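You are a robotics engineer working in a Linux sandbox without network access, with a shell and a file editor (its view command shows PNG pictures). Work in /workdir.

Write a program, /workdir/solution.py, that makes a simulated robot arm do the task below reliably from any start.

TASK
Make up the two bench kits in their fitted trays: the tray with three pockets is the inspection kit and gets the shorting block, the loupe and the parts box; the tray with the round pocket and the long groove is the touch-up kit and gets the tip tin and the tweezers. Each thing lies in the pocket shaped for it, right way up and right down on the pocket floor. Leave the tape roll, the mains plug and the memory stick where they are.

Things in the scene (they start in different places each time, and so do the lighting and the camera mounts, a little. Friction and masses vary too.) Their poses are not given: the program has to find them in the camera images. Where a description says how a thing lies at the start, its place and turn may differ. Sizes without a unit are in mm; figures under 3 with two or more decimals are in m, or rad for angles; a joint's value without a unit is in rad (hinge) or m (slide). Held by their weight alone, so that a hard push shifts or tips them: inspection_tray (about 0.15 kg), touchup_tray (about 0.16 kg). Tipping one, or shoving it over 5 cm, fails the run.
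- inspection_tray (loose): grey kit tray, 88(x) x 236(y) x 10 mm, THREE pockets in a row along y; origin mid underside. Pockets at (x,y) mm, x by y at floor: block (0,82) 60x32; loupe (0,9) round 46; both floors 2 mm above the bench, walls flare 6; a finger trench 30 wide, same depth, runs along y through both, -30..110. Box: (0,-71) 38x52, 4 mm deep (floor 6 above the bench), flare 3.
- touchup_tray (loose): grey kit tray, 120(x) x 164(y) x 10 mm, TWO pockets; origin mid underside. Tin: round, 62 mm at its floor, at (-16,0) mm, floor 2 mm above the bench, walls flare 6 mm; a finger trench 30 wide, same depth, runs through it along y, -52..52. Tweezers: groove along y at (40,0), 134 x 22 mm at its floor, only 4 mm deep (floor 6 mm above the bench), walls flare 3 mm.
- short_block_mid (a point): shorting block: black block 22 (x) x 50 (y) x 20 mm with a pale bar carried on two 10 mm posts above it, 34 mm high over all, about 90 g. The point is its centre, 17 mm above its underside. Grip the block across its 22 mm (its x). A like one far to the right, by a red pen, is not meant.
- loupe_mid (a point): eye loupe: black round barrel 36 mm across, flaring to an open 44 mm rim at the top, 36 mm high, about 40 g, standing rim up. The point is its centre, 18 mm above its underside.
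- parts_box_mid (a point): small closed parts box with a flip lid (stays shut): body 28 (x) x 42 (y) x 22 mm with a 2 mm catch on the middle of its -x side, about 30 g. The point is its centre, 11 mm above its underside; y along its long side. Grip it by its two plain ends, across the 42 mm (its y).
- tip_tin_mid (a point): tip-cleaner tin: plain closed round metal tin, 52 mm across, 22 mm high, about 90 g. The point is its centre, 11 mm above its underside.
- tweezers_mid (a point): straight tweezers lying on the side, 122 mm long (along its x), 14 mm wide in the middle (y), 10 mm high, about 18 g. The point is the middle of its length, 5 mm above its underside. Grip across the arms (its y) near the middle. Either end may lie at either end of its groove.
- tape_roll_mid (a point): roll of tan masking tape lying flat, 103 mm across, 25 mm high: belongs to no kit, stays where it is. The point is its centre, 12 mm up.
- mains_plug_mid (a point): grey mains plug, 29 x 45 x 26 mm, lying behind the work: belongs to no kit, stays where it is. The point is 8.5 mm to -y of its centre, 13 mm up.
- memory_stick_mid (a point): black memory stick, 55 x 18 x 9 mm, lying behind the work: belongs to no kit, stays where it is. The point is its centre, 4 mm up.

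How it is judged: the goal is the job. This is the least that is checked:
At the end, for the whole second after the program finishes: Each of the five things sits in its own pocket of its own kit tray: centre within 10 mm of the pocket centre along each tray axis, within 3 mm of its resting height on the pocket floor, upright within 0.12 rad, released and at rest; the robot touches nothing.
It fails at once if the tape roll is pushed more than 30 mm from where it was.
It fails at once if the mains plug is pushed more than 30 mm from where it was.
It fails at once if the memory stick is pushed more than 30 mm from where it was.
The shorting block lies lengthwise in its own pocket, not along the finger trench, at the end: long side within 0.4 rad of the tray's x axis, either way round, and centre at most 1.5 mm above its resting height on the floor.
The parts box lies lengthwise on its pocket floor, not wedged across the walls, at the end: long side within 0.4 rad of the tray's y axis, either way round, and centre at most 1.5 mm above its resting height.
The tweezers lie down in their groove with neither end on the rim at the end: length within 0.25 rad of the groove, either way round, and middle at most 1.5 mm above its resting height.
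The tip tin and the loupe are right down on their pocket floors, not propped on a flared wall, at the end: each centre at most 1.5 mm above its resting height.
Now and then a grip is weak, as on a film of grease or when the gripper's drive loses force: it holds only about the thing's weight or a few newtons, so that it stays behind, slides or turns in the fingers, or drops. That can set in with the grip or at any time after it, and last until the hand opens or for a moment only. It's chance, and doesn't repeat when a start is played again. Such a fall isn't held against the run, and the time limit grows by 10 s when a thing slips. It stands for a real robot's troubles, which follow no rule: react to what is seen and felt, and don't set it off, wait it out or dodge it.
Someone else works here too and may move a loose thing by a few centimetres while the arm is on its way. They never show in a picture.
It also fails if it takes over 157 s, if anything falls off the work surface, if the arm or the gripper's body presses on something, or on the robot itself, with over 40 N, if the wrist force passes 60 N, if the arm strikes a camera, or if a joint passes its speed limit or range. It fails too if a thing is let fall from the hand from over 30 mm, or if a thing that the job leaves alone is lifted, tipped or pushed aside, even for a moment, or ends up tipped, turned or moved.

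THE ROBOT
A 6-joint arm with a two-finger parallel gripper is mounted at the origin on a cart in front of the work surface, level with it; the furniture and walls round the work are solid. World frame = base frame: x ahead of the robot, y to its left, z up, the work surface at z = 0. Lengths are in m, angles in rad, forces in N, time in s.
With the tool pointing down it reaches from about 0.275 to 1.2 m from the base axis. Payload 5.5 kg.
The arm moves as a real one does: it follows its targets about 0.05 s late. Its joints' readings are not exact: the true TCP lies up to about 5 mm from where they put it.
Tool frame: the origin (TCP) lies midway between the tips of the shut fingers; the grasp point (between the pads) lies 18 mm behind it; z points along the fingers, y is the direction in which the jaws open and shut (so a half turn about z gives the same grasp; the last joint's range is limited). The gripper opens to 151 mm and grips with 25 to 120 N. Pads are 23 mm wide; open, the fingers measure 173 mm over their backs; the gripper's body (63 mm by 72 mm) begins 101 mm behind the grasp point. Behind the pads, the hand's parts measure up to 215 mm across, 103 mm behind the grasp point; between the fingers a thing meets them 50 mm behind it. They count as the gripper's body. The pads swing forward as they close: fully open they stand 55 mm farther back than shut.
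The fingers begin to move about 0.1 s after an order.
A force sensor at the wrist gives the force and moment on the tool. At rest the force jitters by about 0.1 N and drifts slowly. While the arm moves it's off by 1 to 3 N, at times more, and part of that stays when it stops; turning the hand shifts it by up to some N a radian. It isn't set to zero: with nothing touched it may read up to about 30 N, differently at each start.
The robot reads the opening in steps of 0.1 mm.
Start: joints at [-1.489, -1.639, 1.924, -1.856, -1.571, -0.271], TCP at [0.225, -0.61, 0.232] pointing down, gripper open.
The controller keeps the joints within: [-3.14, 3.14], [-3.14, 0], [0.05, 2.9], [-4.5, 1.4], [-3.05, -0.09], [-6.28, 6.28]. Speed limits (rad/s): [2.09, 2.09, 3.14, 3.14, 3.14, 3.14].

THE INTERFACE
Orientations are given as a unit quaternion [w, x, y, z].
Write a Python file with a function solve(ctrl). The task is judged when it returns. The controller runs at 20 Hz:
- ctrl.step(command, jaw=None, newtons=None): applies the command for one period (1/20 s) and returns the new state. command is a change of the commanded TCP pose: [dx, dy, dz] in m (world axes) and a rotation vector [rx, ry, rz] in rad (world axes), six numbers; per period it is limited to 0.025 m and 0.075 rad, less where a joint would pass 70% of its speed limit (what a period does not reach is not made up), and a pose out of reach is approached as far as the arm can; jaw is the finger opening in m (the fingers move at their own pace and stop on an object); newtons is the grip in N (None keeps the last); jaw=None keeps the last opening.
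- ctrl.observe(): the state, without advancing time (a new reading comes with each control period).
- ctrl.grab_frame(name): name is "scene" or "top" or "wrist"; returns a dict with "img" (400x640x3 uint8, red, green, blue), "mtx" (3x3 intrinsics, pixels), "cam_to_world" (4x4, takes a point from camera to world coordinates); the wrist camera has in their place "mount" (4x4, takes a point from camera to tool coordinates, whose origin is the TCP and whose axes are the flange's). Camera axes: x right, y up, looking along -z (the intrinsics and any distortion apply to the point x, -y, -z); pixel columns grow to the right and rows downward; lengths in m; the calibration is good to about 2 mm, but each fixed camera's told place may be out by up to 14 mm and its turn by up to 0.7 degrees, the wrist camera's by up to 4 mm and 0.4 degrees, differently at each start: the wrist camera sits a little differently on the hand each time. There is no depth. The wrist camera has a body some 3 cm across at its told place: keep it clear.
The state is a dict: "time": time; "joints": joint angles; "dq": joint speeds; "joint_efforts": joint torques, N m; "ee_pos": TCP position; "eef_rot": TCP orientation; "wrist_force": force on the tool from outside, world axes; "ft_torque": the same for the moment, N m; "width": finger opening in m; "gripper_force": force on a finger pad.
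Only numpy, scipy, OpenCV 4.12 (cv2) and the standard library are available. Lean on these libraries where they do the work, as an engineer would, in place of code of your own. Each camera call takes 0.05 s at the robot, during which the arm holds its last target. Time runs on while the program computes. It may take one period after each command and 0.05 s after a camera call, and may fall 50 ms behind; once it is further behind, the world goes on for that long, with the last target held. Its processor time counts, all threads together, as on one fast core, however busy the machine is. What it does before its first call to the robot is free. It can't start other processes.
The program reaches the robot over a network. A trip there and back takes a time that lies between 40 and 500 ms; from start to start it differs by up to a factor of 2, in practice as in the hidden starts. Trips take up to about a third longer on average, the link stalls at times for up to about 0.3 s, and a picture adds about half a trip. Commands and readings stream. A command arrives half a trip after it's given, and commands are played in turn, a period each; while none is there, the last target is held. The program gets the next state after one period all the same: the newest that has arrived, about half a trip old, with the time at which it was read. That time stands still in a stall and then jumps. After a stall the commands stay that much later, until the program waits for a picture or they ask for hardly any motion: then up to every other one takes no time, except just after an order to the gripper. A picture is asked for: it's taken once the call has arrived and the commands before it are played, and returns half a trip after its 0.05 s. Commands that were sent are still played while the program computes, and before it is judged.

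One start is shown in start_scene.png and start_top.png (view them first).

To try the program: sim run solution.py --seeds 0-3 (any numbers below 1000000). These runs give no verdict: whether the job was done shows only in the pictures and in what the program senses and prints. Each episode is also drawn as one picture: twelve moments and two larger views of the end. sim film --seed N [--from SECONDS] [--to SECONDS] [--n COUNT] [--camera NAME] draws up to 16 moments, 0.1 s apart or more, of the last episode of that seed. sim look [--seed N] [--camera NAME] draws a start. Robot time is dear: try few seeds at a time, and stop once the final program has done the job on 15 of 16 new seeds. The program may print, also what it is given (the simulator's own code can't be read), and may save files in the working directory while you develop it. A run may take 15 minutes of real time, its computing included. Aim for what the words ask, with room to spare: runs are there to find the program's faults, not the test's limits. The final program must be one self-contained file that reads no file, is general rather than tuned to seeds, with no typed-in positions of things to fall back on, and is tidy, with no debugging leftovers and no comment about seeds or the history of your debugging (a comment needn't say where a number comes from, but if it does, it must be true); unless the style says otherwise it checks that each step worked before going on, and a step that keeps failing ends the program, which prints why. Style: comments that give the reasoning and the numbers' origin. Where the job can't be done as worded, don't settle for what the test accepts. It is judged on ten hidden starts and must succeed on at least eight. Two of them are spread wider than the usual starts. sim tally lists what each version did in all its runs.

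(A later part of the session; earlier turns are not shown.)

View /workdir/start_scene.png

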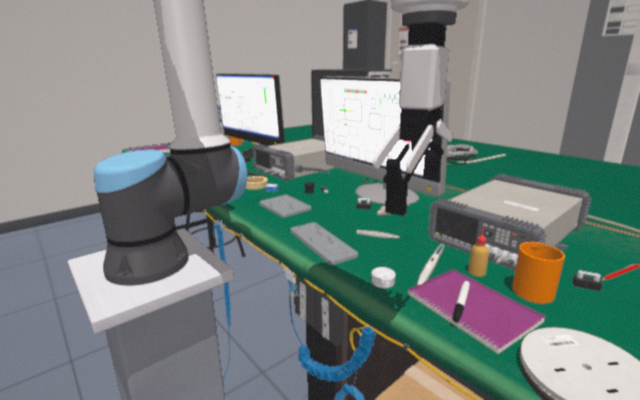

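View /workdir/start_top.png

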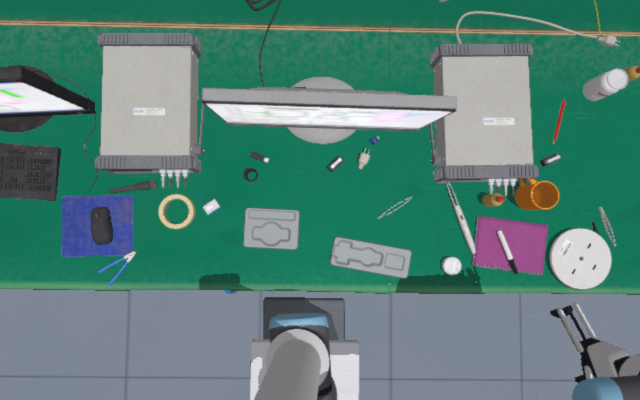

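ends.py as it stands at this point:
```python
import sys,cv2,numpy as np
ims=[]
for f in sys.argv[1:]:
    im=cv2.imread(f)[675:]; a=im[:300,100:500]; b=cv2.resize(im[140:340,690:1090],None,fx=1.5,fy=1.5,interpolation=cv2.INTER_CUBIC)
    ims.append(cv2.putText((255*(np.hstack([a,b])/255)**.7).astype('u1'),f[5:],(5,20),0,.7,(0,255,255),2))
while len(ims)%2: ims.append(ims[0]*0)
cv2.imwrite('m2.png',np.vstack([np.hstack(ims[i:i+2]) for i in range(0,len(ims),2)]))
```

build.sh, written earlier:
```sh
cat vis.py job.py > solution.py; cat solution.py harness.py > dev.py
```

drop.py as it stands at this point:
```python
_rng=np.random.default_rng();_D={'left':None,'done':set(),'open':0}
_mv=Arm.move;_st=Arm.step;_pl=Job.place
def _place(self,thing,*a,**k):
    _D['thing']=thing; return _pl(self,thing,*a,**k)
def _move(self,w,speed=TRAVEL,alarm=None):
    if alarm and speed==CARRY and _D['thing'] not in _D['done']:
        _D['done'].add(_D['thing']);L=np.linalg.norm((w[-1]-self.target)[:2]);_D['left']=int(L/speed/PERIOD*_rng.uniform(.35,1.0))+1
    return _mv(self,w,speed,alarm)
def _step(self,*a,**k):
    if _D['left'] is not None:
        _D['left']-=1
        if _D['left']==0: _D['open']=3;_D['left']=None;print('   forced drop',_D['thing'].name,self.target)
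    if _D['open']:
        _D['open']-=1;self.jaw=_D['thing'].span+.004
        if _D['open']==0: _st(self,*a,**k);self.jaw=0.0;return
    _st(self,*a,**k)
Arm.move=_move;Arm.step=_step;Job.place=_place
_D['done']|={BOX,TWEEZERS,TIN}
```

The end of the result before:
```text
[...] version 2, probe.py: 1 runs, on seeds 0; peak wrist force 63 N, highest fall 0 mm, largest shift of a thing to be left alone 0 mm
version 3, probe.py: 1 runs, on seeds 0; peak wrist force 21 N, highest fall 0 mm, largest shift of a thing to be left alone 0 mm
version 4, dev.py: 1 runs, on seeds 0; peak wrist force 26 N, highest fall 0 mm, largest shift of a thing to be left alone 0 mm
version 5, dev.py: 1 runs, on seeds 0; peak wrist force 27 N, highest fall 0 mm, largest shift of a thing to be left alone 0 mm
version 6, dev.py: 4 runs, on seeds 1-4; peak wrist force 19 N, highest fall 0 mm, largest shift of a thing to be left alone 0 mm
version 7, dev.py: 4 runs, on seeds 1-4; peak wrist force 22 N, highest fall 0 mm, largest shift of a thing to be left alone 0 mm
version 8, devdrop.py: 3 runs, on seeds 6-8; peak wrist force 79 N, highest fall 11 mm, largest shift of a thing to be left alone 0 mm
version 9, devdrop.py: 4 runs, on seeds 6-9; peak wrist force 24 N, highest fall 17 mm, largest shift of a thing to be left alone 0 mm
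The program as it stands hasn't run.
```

```bash
cd /workdir && sed -i 's/{BOX,TWEEZERS,TIN}$/{BLOCK,LOUPE}/' drop.py && sh build.sh && sim run devdrop.py --seeds 10-12 2>&1 | tail -120
```

```text
seed 10: ran (106.97 s, 1.8 s of it while the program computed)
  peaks (forces smoothed over 0.04 s; joint_speed as a share of its limit): {'wrist_N': 19.03, 'joint_speed': 0.56}
  printed:
    /workdir/rec/1799230852_322ecab3
    heights [-4.4434 -3.5919] shift [ 1.1444 -6.0435] mount [ 1.0084  3.249  -3.9914 -3.7585]
      14.9 s  shorting block: floor felt +1.2 mm from its expected height
      16.8 s  shorting block: in its pocket, +0.5, -0.5 mm and -0.01 rad off centre
      26.7 s  loupe: floor felt +0.9 mm from its expected height
      28.7 s  loupe: in its pocket, +0.1, -0.3 mm and +0.00 rad off centre
       forced drop parts box [ 0.6171  0.1846  0.0252 -3.6501]
      35.3 s  parts box: dropped on the way
      43.8 s  parts box: floor felt +1.0 mm from its expected height
      45.7 s  parts box: in its pocket, +0.1, -0.3 mm and +0.01 rad off centre
       forced drop tweezers [ 0.4792 -0.2891  0.0442 -2.2136]
      55.2 s  tweezers: dropped on the way
      65.1 s  tweezers: floor felt +1.2 mm from its expected height
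      67.0 s  tweezers: in its pocket, -0.0, +0.5 mm and -0.00 rad off centre
      72.0 s  tip tin: slipped on lifting
       forced drop tip tin [ 0.5893 -0.0936  0.0301 -2.2643]
      78.9 s  tip tin: dropped on the way
      81.2 s  tip tin: lies badly, standing it on the mat first
      98.9 s  tip tin: floor felt +0.5 mm from its expected height
     100.8 s  tip tin: in its pocket, -0.2, -0.2 mm and +0.00 rad off centre
     103.7 s  tweezers: in its pocket, +1.0, -2.7 mm and -0.01 rad off centre
     105.6 s  both kits are made up
seed 11: ran (83.23 s, 2.01 s of it while the program computed)
  peaks (forces smoothed over 0.04 s; joint_speed as a share of its limit): {'wrist_N': 10.67, 'joint_speed': 0.62}
  printed:
    /workdir/rec/1799230851_e94b5d21
    heights [-1.4406 -2.3849] shift [16.7476  3.1218] mount [ 1.7102 -1.137  -2.9149  0.9107]
      15.8 s  shorting block: floor felt +1.8 mm from its expected height
      17.8 s  shorting block: in its pocket, +0.6, +0.5 mm and -0.01 rad off centre
      27.9 s  loupe: floor felt +2.1 mm from its expected height
      29.9 s  loupe: in its pocket, +0.6, +0.4 mm and +0.00 rad off centre
       forced drop parts box [ 0.4708  0.1789  0.0474 -2.6618]
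      38.4 s  parts box: dropped on the way
      39.9 s  parts box: lies badly, standing it on the mat first
      56.8 s  parts box: floor felt +1.4 mm from its expected height
      58.8 s  parts box: not where expected, looking from higher up
      62.4 s  parts box: lies badly, standing it on the mat first
      65.7 s  parts box: does not stay put
      67.2 s  parts box: lies badly, standing it on the mat first
      70.6 s  parts box: does not stay put
      72.0 s  parts box: lies badly, standing it on the mat first
      75.4 s  parts box: does not stay put
      76.9 s  parts box: lies badly, standing it on the mat first
      80.4 s  parts box: does not stay put
      81.9 s  stopped: the parts box is not in its pocket after 7 tries
seed 12: ran (70.48 s, 1.9 s of it while the program computed)
  peaks (forces smoothed over 0.04 s; joint_speed as a share of its limit): {'wrist_N': 20.13, 'joint_speed': 0.53}
  printed:
    /workdir/rec/1799230852_33e57964
    heights [-4.3005 -4.3362] shift [ -0.835  -10.8713] mount [-2.9082  1.0598  0.8201 -0.8823]
      14.2 s  shorting block: floor felt +1.1 mm from its expected height
      16.1 s  shorting block: in its pocket, +0.2, -0.3 mm and -0.00 rad off centre
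      23.4 s  loupe: floor felt +1.3 mm from its expected height
      25.3 s  loupe: in its pocket, +0.0, -0.2 mm and +0.00 rad off centre
       forced drop parts box [ 0.4328  0.1368  0.0247 -3.9526]
      34.1 s  parts box: dropped on the way
      35.8 s  parts box: lies badly, standing it on the mat first
      51.6 s  parts box: floor felt -0.4 mm from its expected height
      53.5 s  parts box: in its pocket, -0.5, -0.1 mm and -0.02 rad off centre
       forced drop tweezers [ 0.4998  0.1716  0.0499 -2.1713]
      62.8 s  tweezers: dropped on the way
      64.2 s  tweezers: not where expected, looking from higher up
      66.1 s  tweezers: still not seen, asking the top camera
      68.8 s  stopped: the tweezers cannot be found
seed 10 drawn, picture: /workdir/pics/film_23_10.png
seed 11 drawn, picture: /workdir/pics/film_23_11.png
seed 12 drawn, picture: /workdir/pics/film_23_12.png
3 run
```

```bash
cd /workdir && cat show.py rp.py; grep -v '^.*   fit' rec/1799230851_e94b5d21/log.txt | sed -n '/56.8/,$p' | head -40; awk '$1>56 && $1<66' rec/1799230851_e94b5d21/log.txt; echo; awk '$1>56' rec/1799230852_33e57964/log.txt
```

```bash
cd /workdir && python3 ends.py pics/film_23_1[012].png
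```

View /workdir/m2.png

```text
import sys,pickle,glob,cv2,numpy as np
d=sys.argv[1] if '/' in sys.argv[1] else sorted(glob.glob('rec/*'))[int(sys.argv[1])]
ids=[int(a) for a in sys.argv[2:]];ims=[]
for i in ids:
    im=pickle.load(open(f'{d}/{i:03d}.pkl','rb'))[0]['img'][...,::-1]
    ims.append(cv2.putText(cv2.resize(im[50:320,140:470],None,fx=1.45,fy=1.45,interpolation=cv2.INTER_CUBIC),str(i),(5,25),0,.9,(0,0,255),2))
while len(ims)%4: ims.append(ims[0]*0)
cv2.imwrite('m.png',np.vstack([np.hstack(ims[i:i+4]) for i in range(0,len(ims),4)]))
import pickle,glob,sys
from solution import *
np.set_printoptions(precision=4,suppress=True,linewidth=160)
B={b.name:b for b in TRAYS+THINGS}
def load(d,i):
    if isinstance(d,int): d=sorted(glob.glob('rec/*'))[d]
    fr,s,err,poses=pickle.load(open(f'{d}/{i:03d}.pkl','rb'))
    if 'mount' not in fr: return View(fr,fr['cam_to_world']),s,poses
    T=np.eye(4);T[:3,:3]=Rotation.from_quat(s['eef_rot'],scalar_first=True).as_matrix();T[:3,3]=s['ee_pos']
    m=WristMount();m.error=err;v=View(fr,T@m.pose(fr['mount']))
    for P in hand_parts(s['width']): v.hide(P@T[:3,:3].T+T[:3,3])
    return v,s,poses
def crop(v,b,pose,r=45,size=450):
    c=v.project(pose[:3]+(0,0,b.height/2)).round().astype(int);k=size/(2*r)
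    im=cv2.resize(cv2.getRectSubPix(v.rgb.astype('u1'),(2*r,2*r),(c[0]-.5,c[1]-.5)),(size,size),interpolation=cv2.INTER_CUBIC)[...,::-1].copy()
    for q in v.visible_outline(b,pose)[2]: cv2.circle(im,tuple(((q-c+r+.5)*k-.5).round().astype(int)),2,(0,0,255),-1)
    return im
def grid(ims,n=4):
    while len(ims)%n: ims.append(ims[0]*0)
    cv2.imwrite('m.png',np.vstack([np.hstack(ims[i:i+n]) for i in range(0,len(ims),n)]))
  56.8 #25 feel True at 0.0101 lowest (np.float64(0.005671857165851865),)
  56.8 #25 SAY parts box: floor felt +1.4 mm from its expected height
  58.8 #26 pic [ 0.3956  0.1332  0.0728 -3.3196] w=60.0 gf=0.0
  58.8 #26 SAY parts box: not where expected, looking from higher up
  60.4 #27 pic [ 0.4553  0.1334  0.16   -3.1416] w=60.0 gf=0.0
  62.4 #28 pic [ 0.4261  0.2971  0.0727 -1.7582] w=60.0 gf=0.0
  62.4 #28 SAY parts box: lies badly, standing it on the mat first
  63.5 #29 pic [ 0.4259  0.2976  0.0347 -1.7566] w=60.0 gf=0.0
  64.3 #30 pic [ 0.4169  0.2987  0.0347 -1.7127] w=60.0 gf=0.0
  65.0 #31 pic [ 0.4262  0.2972  0.0347 -1.7507] w=60.0 gf=0.0
  65.7 #32 pic [ 0.4166  0.2986  0.0347 -1.7172] w=60.0 gf=0.0
  65.7 #32 SAY parts box: does not stay put
  67.2 #33 pic [ 0.426   0.2972  0.0727 -1.7485] w=60.0 gf=0.0
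  67.2 #33 SAY parts box: lies badly, standing it on the mat first
  68.3 #34 pic [ 0.426   0.2975  0.0347 -1.7547] w=60.0 gf=0.0
  69.1 #35 pic [ 0.4169  0.2987  0.0347 -1.7139] w=60.0 gf=0.0
  69.8 #36 pic [ 0.4261  0.2971  0.0347 -1.7517] w=60.0 gf=0.0
  70.6 #37 pic [ 0.4163  0.2986  0.0347 -1.7175] w=60.0 gf=0.0
  70.6 #37 SAY parts box: does not stay put
  72.0 #38 pic [ 0.426   0.2972  0.0727 -1.7488] w=60.0 gf=0.0
  72.0 #38 SAY parts box: lies badly, standing it on the mat first
  73.1 #39 pic [ 0.4258  0.2976  0.0347 -1.7551] w=60.0 gf=0.0
  73.9 #40 pic [ 0.4168  0.2987  0.0347 -1.7135] w=60.0 gf=0.0
  74.7 #41 pic [ 0.4261  0.2971  0.0347 -1.7514] w=60.0 gf=0.0
  75.4 #42 pic [ 0.4163  0.2986  0.0347 -1.7154] w=60.0 gf=0.0
  75.4 #42 SAY parts box: does not stay put
  76.9 #43 pic [ 0.426   0.2971  0.0727 -1.7489] w=60.0 gf=0.0
  76.9 #43 SAY parts box: lies badly, standing it on the mat first
  78.1 #44 pic [ 0.4258  0.2975  0.0347 -1.7545] w=60.0 gf=0.0
  78.9 #45 pic [ 0.4168  0.2987  0.0347 -1.7113] w=60.0 gf=0.0
  79.6 #46 pic [ 0.4261  0.2971  0.0347 -1.7502] w=60.0 gf=0.0
  80.4 #47 pic [ 0.4161  0.2987  0.0347 -1.7198] w=60.0 gf=0.0
  80.4 #47 SAY parts box: does not stay put
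  81.9 #48 pic [ 0.426   0.2971  0.0727 -1.7491] w=60.0 gf=0.0
  81.9 #48 SAY stopped: the parts box is not in its pocket after 7 tries
  56.8 #25 feel True at 0.0101 lowest (np.float64(0.005671857165851865),)
  56.8 #25 SAY parts box: floor felt +1.4 mm from its expected height
  58.8 #26 pic [ 0.3956  0.1332  0.0728 -3.3196] w=60.0 gf=0.0
  58.8 #26    fit inspection tray [ 0.4078  0.2033 -0.0024 -0.177 ] sc 0.98 seen 0.83 moved [0.2 0.1 0.  1.1]
  58.8 #26    fit parts box [ 0.3972  0.1362  0.0036 -0.154 ] sc 0.33 seen 1.00 moved [ 1.9  2.8  0.  23. ]
  58.8 #26    fit parts box [0.3755 0.1598 0.0036 1.2482] sc 0.51 seen 1.00 moved [ -0.4   0.5   0.  -14.8]
  58.8 #26    fit parts box [ 0.3658  0.1562  0.0036 -0.3745] sc 0.35 seen 1.00 moved [ 0.3 -0.5 -0.  64.3]
  58.8 #26    fit parts box [0.372  0.1482 0.0036 1.3563] sc 0.49 seen 1.00 moved [ 0.  -0.7  0.  93.3]
  58.8 #26    fit parts box [0.3757 0.1599 0.0027 1.2471] sc 0.50 seen 1.00 moved [ 0.2  0.1  0.  -1.1]
  58.8 #26    fit parts box [ 0.3953  0.1334  0.0036 -0.177 ] sc 0.10 seen 1.00 moved [0. 0. 0. 0.]
  58.8 #26 SAY parts box: not where expected, looking from higher up
  60.4 #27 pic [ 0.4553  0.1334  0.16   -3.1416] w=60.0 gf=0.0
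  60.4 #27    fit parts box [ 0.4     0.1359  0.0036 -0.1567] sc 0.59 seen 1.00 moved [ 4.8  2.5 -0.  20.3]
  60.4 #27    fit parts box [ 0.4049  0.2994  0.0036 -1.6565] sc 0.63 seen 1.00 moved [  0.8  -0.1  -0.  -83.3]
  60.4 #27    fit parts box [ 0.426   0.2966  0.0036 -1.7669] sc 0.68 seen 1.00 moved [  1.4   0.6  -0.  -19.1]
  60.4 #27    fit parts box [0.4429 0.2927 0.0036 1.3314] sc 0.61 seen 1.00 moved [ -0.4  -0.   -0.  112.1]
  60.4 #27    fit parts box [ 0.4261  0.2971  0.0027 -1.7582] sc 0.68 seen 1.00 moved [ 0.1  0.4 -0.   8.6]
  60.4 #27    fit parts box [ 0.3953  0.1334  0.0036 -0.177 ] sc -0.03 seen 1.00 moved [0. 0. 0. 0.]
  62.4 #28 pic [ 0.4261  0.2971  0.0727 -1.7582] w=60.0 gf=0.0
  62.4 #28    fit inspection tray [ 0.4085  0.2028 -0.0024 -0.1744] sc 0.99 seen 0.64 moved [ 0.7 -0.5  0.   2.6]
  62.4 #28    fit parts box [ 0.4259  0.2976  0.0027 -1.7559] sc 0.68 seen 1.00 moved [-0.2  0.5  0.   2.3]
  62.4 #28    fit parts box [ 0.4259  0.2976  0.0027 -1.7571] sc 0.68 seen 1.00 moved [1.2 0.5 0.  1.1]
  62.4 #28    fit parts box [ 0.4435  0.2942  0.0027 -1.7677] sc 0.60 seen 0.93 moved [ 1.8 -0.3  0.  -9.5]
  62.4 #28    fit parts box [ 0.4166  0.2508  0.0027 -0.1679] sc 0.48 seen 1.00 moved [-0.4  0.5 -0.  19.5]
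  62.4 #28    fit parts box [ 0.4259  0.2976  0.0027 -1.7566] sc 0.67 seen 1.00 moved [ 0.  -0.   0.  -0.7]
  62.4 #28 SAY parts box: lies badly, standing it on the mat first
  63.5 #29 pic [ 0.4259  0.2976  0.0347 -1.7566] w=60.0 gf=0.0
  63.5 #29    fit parts box [ 0.4257  0.2972  0.0027 -1.7515] sc 0.68 seen 1.00 moved [-0.2 -0.3 -0.   5.1]
  63.5 #29    fit parts box [ 0.4257  0.2972  0.0027 -1.7509] sc 0.68 seen 1.00 moved [ 0.9  0.8 -0.   5.7]
  63.5 #29    fit parts box [ 0.4169  0.2987  0.0027 -1.7144] sc 0.72 seen 0.85 moved [ -0.1   0.1  -0.  -70. ]
  63.5 #29    fit parts box [ 0.3919  0.2532  0.0027 -0.1841] sc 0.50 seen 1.00 moved [-0.5  0.4 -0.   1.7]
  63.5 #29    fit parts box [ 0.4169  0.2987  0.0027 -1.7127] sc 0.72 seen 0.85 moved [ 0.  -0.  -0.   1.6]
  64.3 #30 pic [ 0.4169  0.2987  0.0347 -1.7127] w=60.0 gf=0.0
  64.3 #30    fit parts box [ 0.4165  0.2989  0.0027 -1.7064] sc 0.62 seen 1.00 moved [-0.4  0.1 -0.   6.4]
  64.3 #30    fit parts box [ 0.4075  0.3001  0.0027 -1.6902] sc 0.64 seen 0.84 moved [-2.7 -0.9 -0.  22.5]
  64.3 #30    fit parts box [ 0.426   0.2972  0.0027 -1.7501] sc 0.72 seen 0.90 moved [ 0.1 -0.4 -0.  74.8]
  64.3 #30    fit parts box [ 0.4157  0.2489  0.0027 -0.1989] sc 0.51 seen 1.00 moved [ -0.1  -1.7  -0.  -57. ]
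  64.3 #30    fit parts box [ 0.4262  0.2972  0.0027 -1.7507] sc 0.72 seen 0.90 moved [ 0.2 -0.  -0.  -0.6]
  65.0 #31 pic [ 0.4262  0.2972  0.0347 -1.7507] w=60.0 gf=0.0
  65.0 #31    fit parts box [ 0.4255  0.297   0.0027 -1.7538] sc 0.67 seen 1.00 moved [-0.7 -0.2 -0.  -3.2]
  65.0 #31    fit parts box [ 0.4255  0.297   0.0027 -1.7514] sc 0.67 seen 1.00 moved [ 0.4  1.  -0.  -0.7]
  65.0 #31    fit parts box [ 0.4168  0.2985  0.0027 -1.7143] sc 0.72 seen 0.84 moved [ -0.5   0.2  -0.  -75.9]
  65.0 #31    fit parts box [ 0.3919  0.253   0.0027 -0.1859] sc 0.51 seen 1.00 moved [ -0.8   0.5   0.  106.2]
  65.0 #31    fit parts box [ 0.4166  0.2986  0.0027 -1.7172] sc 0.72 seen 0.84 moved [-0.2  0.1 -0.  -2.9]
  65.7 #32 pic [ 0.4166  0.2986  0.0347 -1.7172] w=60.0 gf=0.0
  65.7 #32    fit parts box [ 0.4165  0.2989  0.0027 -1.7113] sc 0.62 seen 1.00 moved [-0.1  0.3 -0.   5.9]
  65.7 #32    fit parts box [ 0.4071  0.3001  0.0027 -1.6882] sc 0.63 seen 0.84 moved [-2.7  0.4 -0.  29. ]
  65.7 #32    fit parts box [ 0.426   0.2972  0.0027 -1.7503] sc 0.72 seen 0.90 moved [ 0.5 -0.3 -0.  79.2]
  65.7 #32    fit parts box [ 0.4156  0.2489  0.0027 -3.3302] sc 0.54 seen 1.00 moved [ -0.9  -1.6  -0.  -42.2]
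  65.7 #32    fit parts box [ 0.426   0.2972  0.0027 -1.7485] sc 0.73 seen 0.88 moved [ 0.   0.  -0.   1.8]
  65.7 #32 SAY parts box: does not stay put

  56.4 #27 pic [ 0.6318  0.2457  0.0157 -3.0431] w=22.0 gf=0.0
  56.4 #27    fit tweezers [ 0.6322  0.2462 -0.0043  0.101 ] sc 0.96 seen 0.93 moved [0.4 0.5 0.  2.5]
  56.4 #27    fit tweezers [ 0.6322  0.2462 -0.0043  0.1011] sc 0.96 seen 0.93 moved [0.  0.  0.  0.1]
  58.3 #27 feel True at -0.0048 lowest (np.float64(-0.011151801872077514),)
  59.2 #27 closed 10.7
  60.3 #28 pic [ 0.6322  0.2462  0.0501 -3.0405] w=10.7 gf=25.3
  60.3 #28    fit tweezers [ 0.6318  0.2462  0.0459 -3.0483] sc 0.94 seen 0.55 moved [-0.4 -0.   0.  -7.8]
  60.3 #28    fit tweezers [ 0.6322  0.2462  0.0459 -3.0405] sc 0.91 seen 0.53 moved [0. 0. 0. 0.]
  60.3 #28 in_hand 0.0
  62.3 #29 pic [ 0.4608  0.0975  0.0498 -1.69  ] w=0.0 gf=0.0
  62.8 #29 SAY tweezers: dropped on the way
  64.2 #30 pic [ 0.4764  0.1301  0.0707 -1.8958] w=32.0 gf=0.0
  64.2 #30    fit touch-up tray [ 0.4233  0.1082 -0.0043 -0.1433] sc 0.98 seen 0.88 moved [0.1 0.7 0.  2.6]
  64.2 #30    fit tweezers [ 0.4724  0.1164  0.0007 -1.8455] sc 0.20 seen 1.00 moved [ -4.1 -13.8   0.   50.2]
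  64.2 #30    fit tweezers [ 0.4696  0.0863  0.0007 -1.6204] sc 0.32 seen 1.00 moved [ 1.2 -1.1  0.  -5.1]
  64.2 #30    fit tweezers [ 0.5349  0.0748  0.0007 -3.297 ] sc 0.24 seen 1.00 moved [ 1.  -1.8 -0.   1.3]
  64.2 #30    fit tweezers [ 0.4816  0.0882  0.0007 -1.7359] sc 0.28 seen 1.00 moved [ 1.1  3.5 -0.  -8.4]
  64.2 #30    fit tweezers [ 0.4698  0.0856  0.0007 -1.6273] sc 0.31 seen 1.00 moved [ 0.1 -0.7  0.  -6.9]
  64.2 #30 SAY tweezers: not where expected, looking from higher up
  66.1 #31 pic [ 0.5364  0.1301  0.16   -3.1416] w=60.0 gf=0.0
  66.1 #31    fit tweezers [ 0.475   0.126   0.0007 -1.8599] sc 0.26 seen 1.00 moved [-1.5 -4.1  0.  35.9]
  66.1 #31    fit tweezers [ 0.5146  0.0267  0.0007 -1.6542] sc 0.38 seen 1.00 moved [-0.8  0.7  0.  17.1]
  66.1 #31    fit tweezers [ 0.4793  0.1437  0.0007 -1.8852] sc 0.27 seen 1.00 moved [-0.8 -0.5  0.  10.5]
  66.1 #31    fit tweezers [ 0.4395  0.1781  0.0007 -3.3493] sc 0.21 seen 1.00 moved [  5.4   2.2   0.  -32.3]
  66.1 #31    fit tweezers [ 0.5144  0.0263  0.0007 -1.6564] sc 0.38 seen 1.00 moved [-0.2 -0.3  0.  -2.2]
  66.1 #31 SAY tweezers: still not seen, asking the top camera
  68.8 #32 pic [ 0.3    -0.5     0.2    -3.1416] w=60.0 gf=0.0
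  68.8 #32    fit tweezers [ 0.5783 -0.4408 -0.      0.3359] sc 0.33 seen 1.00 moved [ -6.7  -3.8  -0.  -33.7]
  68.8 #32    fit tweezers [ 0.5651 -0.4454  0.      0.3595] sc 0.36 seen 1.00 moved [-4.5 -4.   0.  82.3]
  68.8 #32    fit tweezers [ 0.6961 -0.3924 -0.      0.2264] sc 0.53 seen 1.00 moved [ 1.1  0.6 -0.  41.6]
  68.8 #32    fit tweezers [ 0.6028  0.4458 -0.     -0.3019] sc 0.34 seen 1.00 moved [  2.4   2.   -0.  -24.7]
  68.8 #32    fit tweezers [ 0.5312 -0.4593 -0.      0.3169] sc 0.31 seen 1.00 moved [-3.2  1.9 -0.  39.7]
  68.8 #32 SAY stopped: the tweezers cannot be found
```

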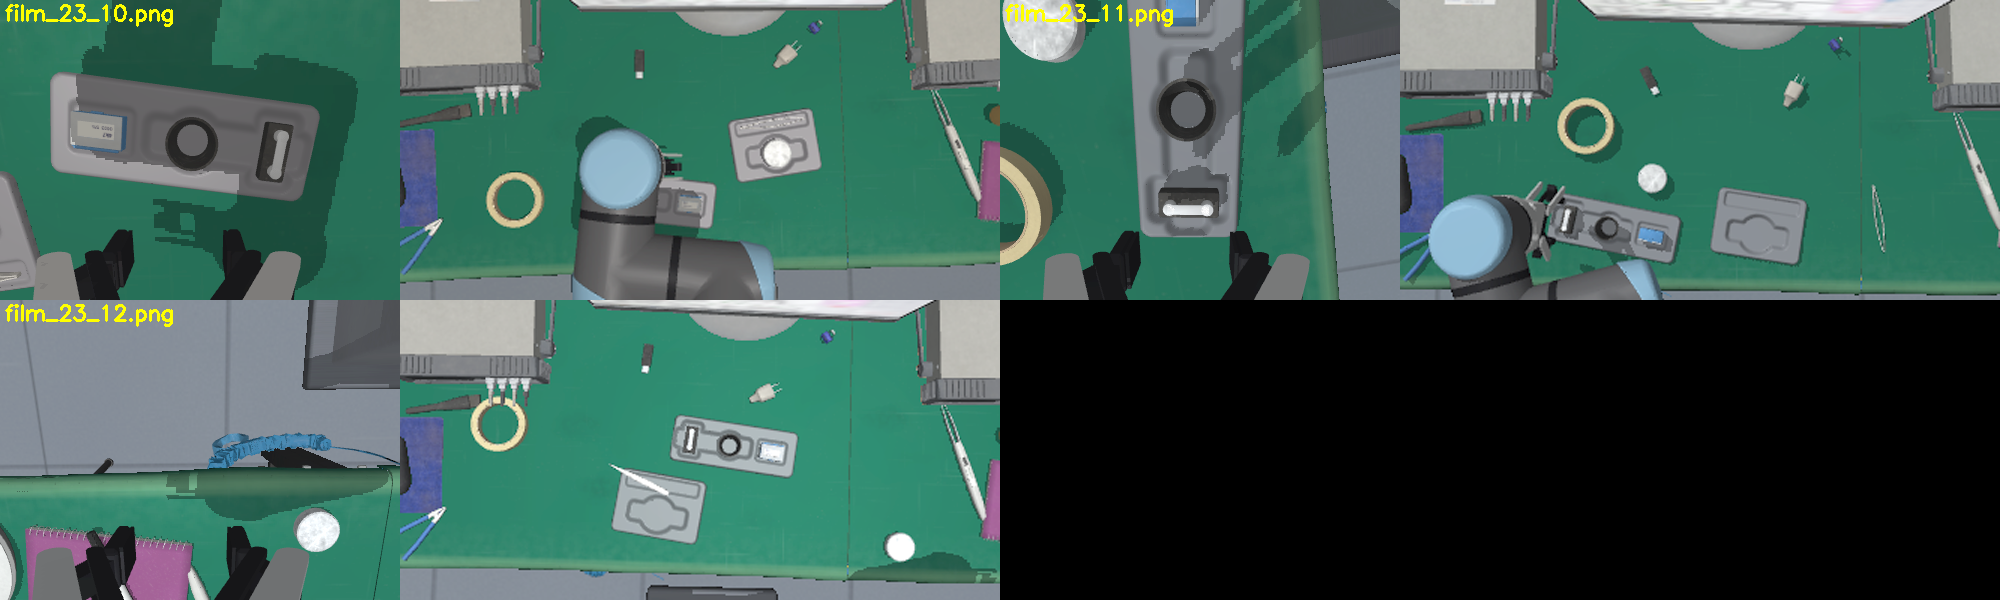

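```bash
cd /workdir && awk '$1>33 && $1<57' rec/1799230851_e94b5d21/log.txt | cut -c1-150; python3 show.py rec/1799230851_e94b5d21 15 16 17 18 19 20 21 22 23 24 25 26; cp m.png m3.png; python3 show.py rec/1799230852_33e57964 27 28 29 30 31
```

View /workdir/m3.png

View /workdir/m.png

```text
  33.2 #16 pic [ 0.514   0.3443  0.0298 -1.753 ] w=60.0 gf=0.0
  33.2 #16    fit parts box [ 0.514   0.3443 -0.0022  1.3886] sc 0.98 seen 1.00 moved [ 0.1  0.  -0.  -0. ]
  33.2 #16    fit parts box [ 0.514   0.3443 -0.0022  1.3886] sc 0.98 seen 1.00 moved [ 0. -0. -0. -0.]
  34.3 #16 closed 41.3
  35.5 #17 pic [ 0.514   0.3443  0.0473 -1.753 ] w=41.3 gf=26.1
  35.5 #17    fit parts box [ 0.514   0.3441  0.0422 -1.7529] sc 0.99 seen 0.52 moved [-0.  -0.2 -0.   0.2]
  35.5 #17    fit parts box [ 0.514   0.3443  0.0422 -1.753 ] sc 0.98 seen 0.52 moved [0. 0. 0. 0.]
  35.5 #17 in_hand 0.0
  37.8 #18 pic [ 0.4111  0.1286  0.0473 -3.2357] w=0.0 gf=0.0
  38.4 #18 SAY parts box: dropped on the way
  39.9 #19 pic [ 0.4598  0.1382  0.0728 -2.8877] w=60.0 gf=0.0
  39.9 #19    fit parts box [ 0.4579  0.1386 -0.0022 -2.9014] sc 0.14 seen 1.00 moved [ -1.9   0.3  -0.  -13.7]
  39.9 #19    fit parts box [ 0.4546  0.1484 -0.0022 -3.3533] sc 0.61 seen 1.00 moved [-1.2 -0.4  0.  57.9]
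  39.9 #19    fit parts box [ 0.4166  0.1063 -0.0022 -3.3764] sc 0.49 seen 1.00 moved [  0.4  -0.2  -0.  165.8]
  39.9 #19    fit parts box [ 0.4088  0.1011 -0.0022 -1.722 ] sc 0.48 seen 1.00 moved [  -0.8   -0.2   -0.  -143.4]
  39.9 #19    fit parts box [ 0.4534  0.1482  0.0027 -3.3434] sc 0.62 seen 1.00 moved [-1.2 -0.2  0.   9.9]
  39.9 #19 SAY parts box: lies badly, standing it on the mat first
  41.8 #20 pic [ 0.4534  0.1482  0.0347 -3.3434] w=60.0 gf=0.0
  41.8 #20    fit parts box [ 0.4514  0.1481  0.0027 -3.3704] sc 0.56 seen 1.00 moved [ -2.  -0.  -0. -27.]
  41.8 #20    fit parts box [ 0.4514  0.1481  0.0027 -3.3615] sc 0.57 seen 1.00 moved [  0.2   1.1  -0.  -18.1]
  41.8 #20    fit parts box [ 0.4147  0.1107  0.0027 -3.3681] sc 0.49 seen 1.00 moved [-0.7  0.6  0.  87.5]
  41.8 #20    fit parts box [ 0.4208  0.179   0.0027 -4.6693] sc 0.39 seen 1.00 moved [ 2.   0.6  0.  20.5]
  41.8 #20    fit parts box [ 0.4513  0.1481  0.0027 -3.3771] sc 0.56 seen 1.00 moved [ -0.   -0.   -0.  -15.6]
  43.0 #20 closed 41.5
  45.5 #21 pic [ 0.54    0.04    0.0093 -3.3771] w=41.5 gf=25.5
  46.7 #21 feel True at 0.0065 lowest (np.float64(-0.003742917606522218),)
  48.9 #22 pic [ 0.54    0.04    0.0732 -3.3771] w=60.0 gf=0.0
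  48.9 #22    fit parts box [ 0.5352  0.0411 -0.0018 -3.3719] sc 0.94 seen 1.00 moved [-4.8  1.1  0.   5.2]
  48.9 #22    fit parts box [ 0.5352  0.0411 -0.0018 -3.3714] sc 0.93 seen 1.00 moved [-0.   0.   0.   0.5]
  50.0 #23 pic [ 0.5352  0.0411  0.0302 -3.3714] w=60.0 gf=0.0
  50.0 #23    fit parts box [ 0.5347  0.0411 -0.0018 -3.3613] sc 0.81 seen 1.00 moved [-0.5 -0.1  0.  10.1]
  50.0 #23    fit parts box [ 0.5347  0.0411 -0.0018 -3.3608] sc 0.81 seen 1.00 moved [-0.   0.   0.   0.5]
  51.2 #23 closed 41.5
  52.1 #24 pic [ 0.5347  0.0411  0.0272 -3.3608] w=41.5 gf=26.0
  52.1 #24    fit parts box [ 0.5333  0.0413  0.0222 -3.3065] sc 0.44 seen 0.53 moved [-1.4  0.3  0.  54.3]
  52.1 #24    fit parts box [ 0.5347  0.0411  0.0222 -3.3608] sc 0.55 seen 0.52 moved [0. 0. 0. 0.]
  52.1 #24 in_hand 0.0
  54.0 #25 pic [ 0.3961  0.1328  0.0268 -3.3154] w=41.5 gf=26.0
  54.0 #25    fit parts box [ 0.3948  0.1331  0.0217 -3.3401] sc 0.43 seen 0.51 moved [ -1.2   0.2  -0.  -24.7]
  54.0 #25    fit parts box [ 0.3961  0.1328  0.0217 -3.3154] sc 0.09 seen 0.52 moved [0. 0. 0. 0.]
  54.0 #25 in_hand 0.001246219787161748
  54.0 #25    fit inspection tray [ 0.4076  0.2032 -0.0024 -0.178 ] sc 0.98 seen 0.81 moved [-0.8  0.4  0.  -4.2]
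  56.8 #25 feel True at 0.0101 lowest (np.float64(0.005671857165851865),)
  56.8 #25 SAY parts box: floor felt +1.4 mm from its expected height
```

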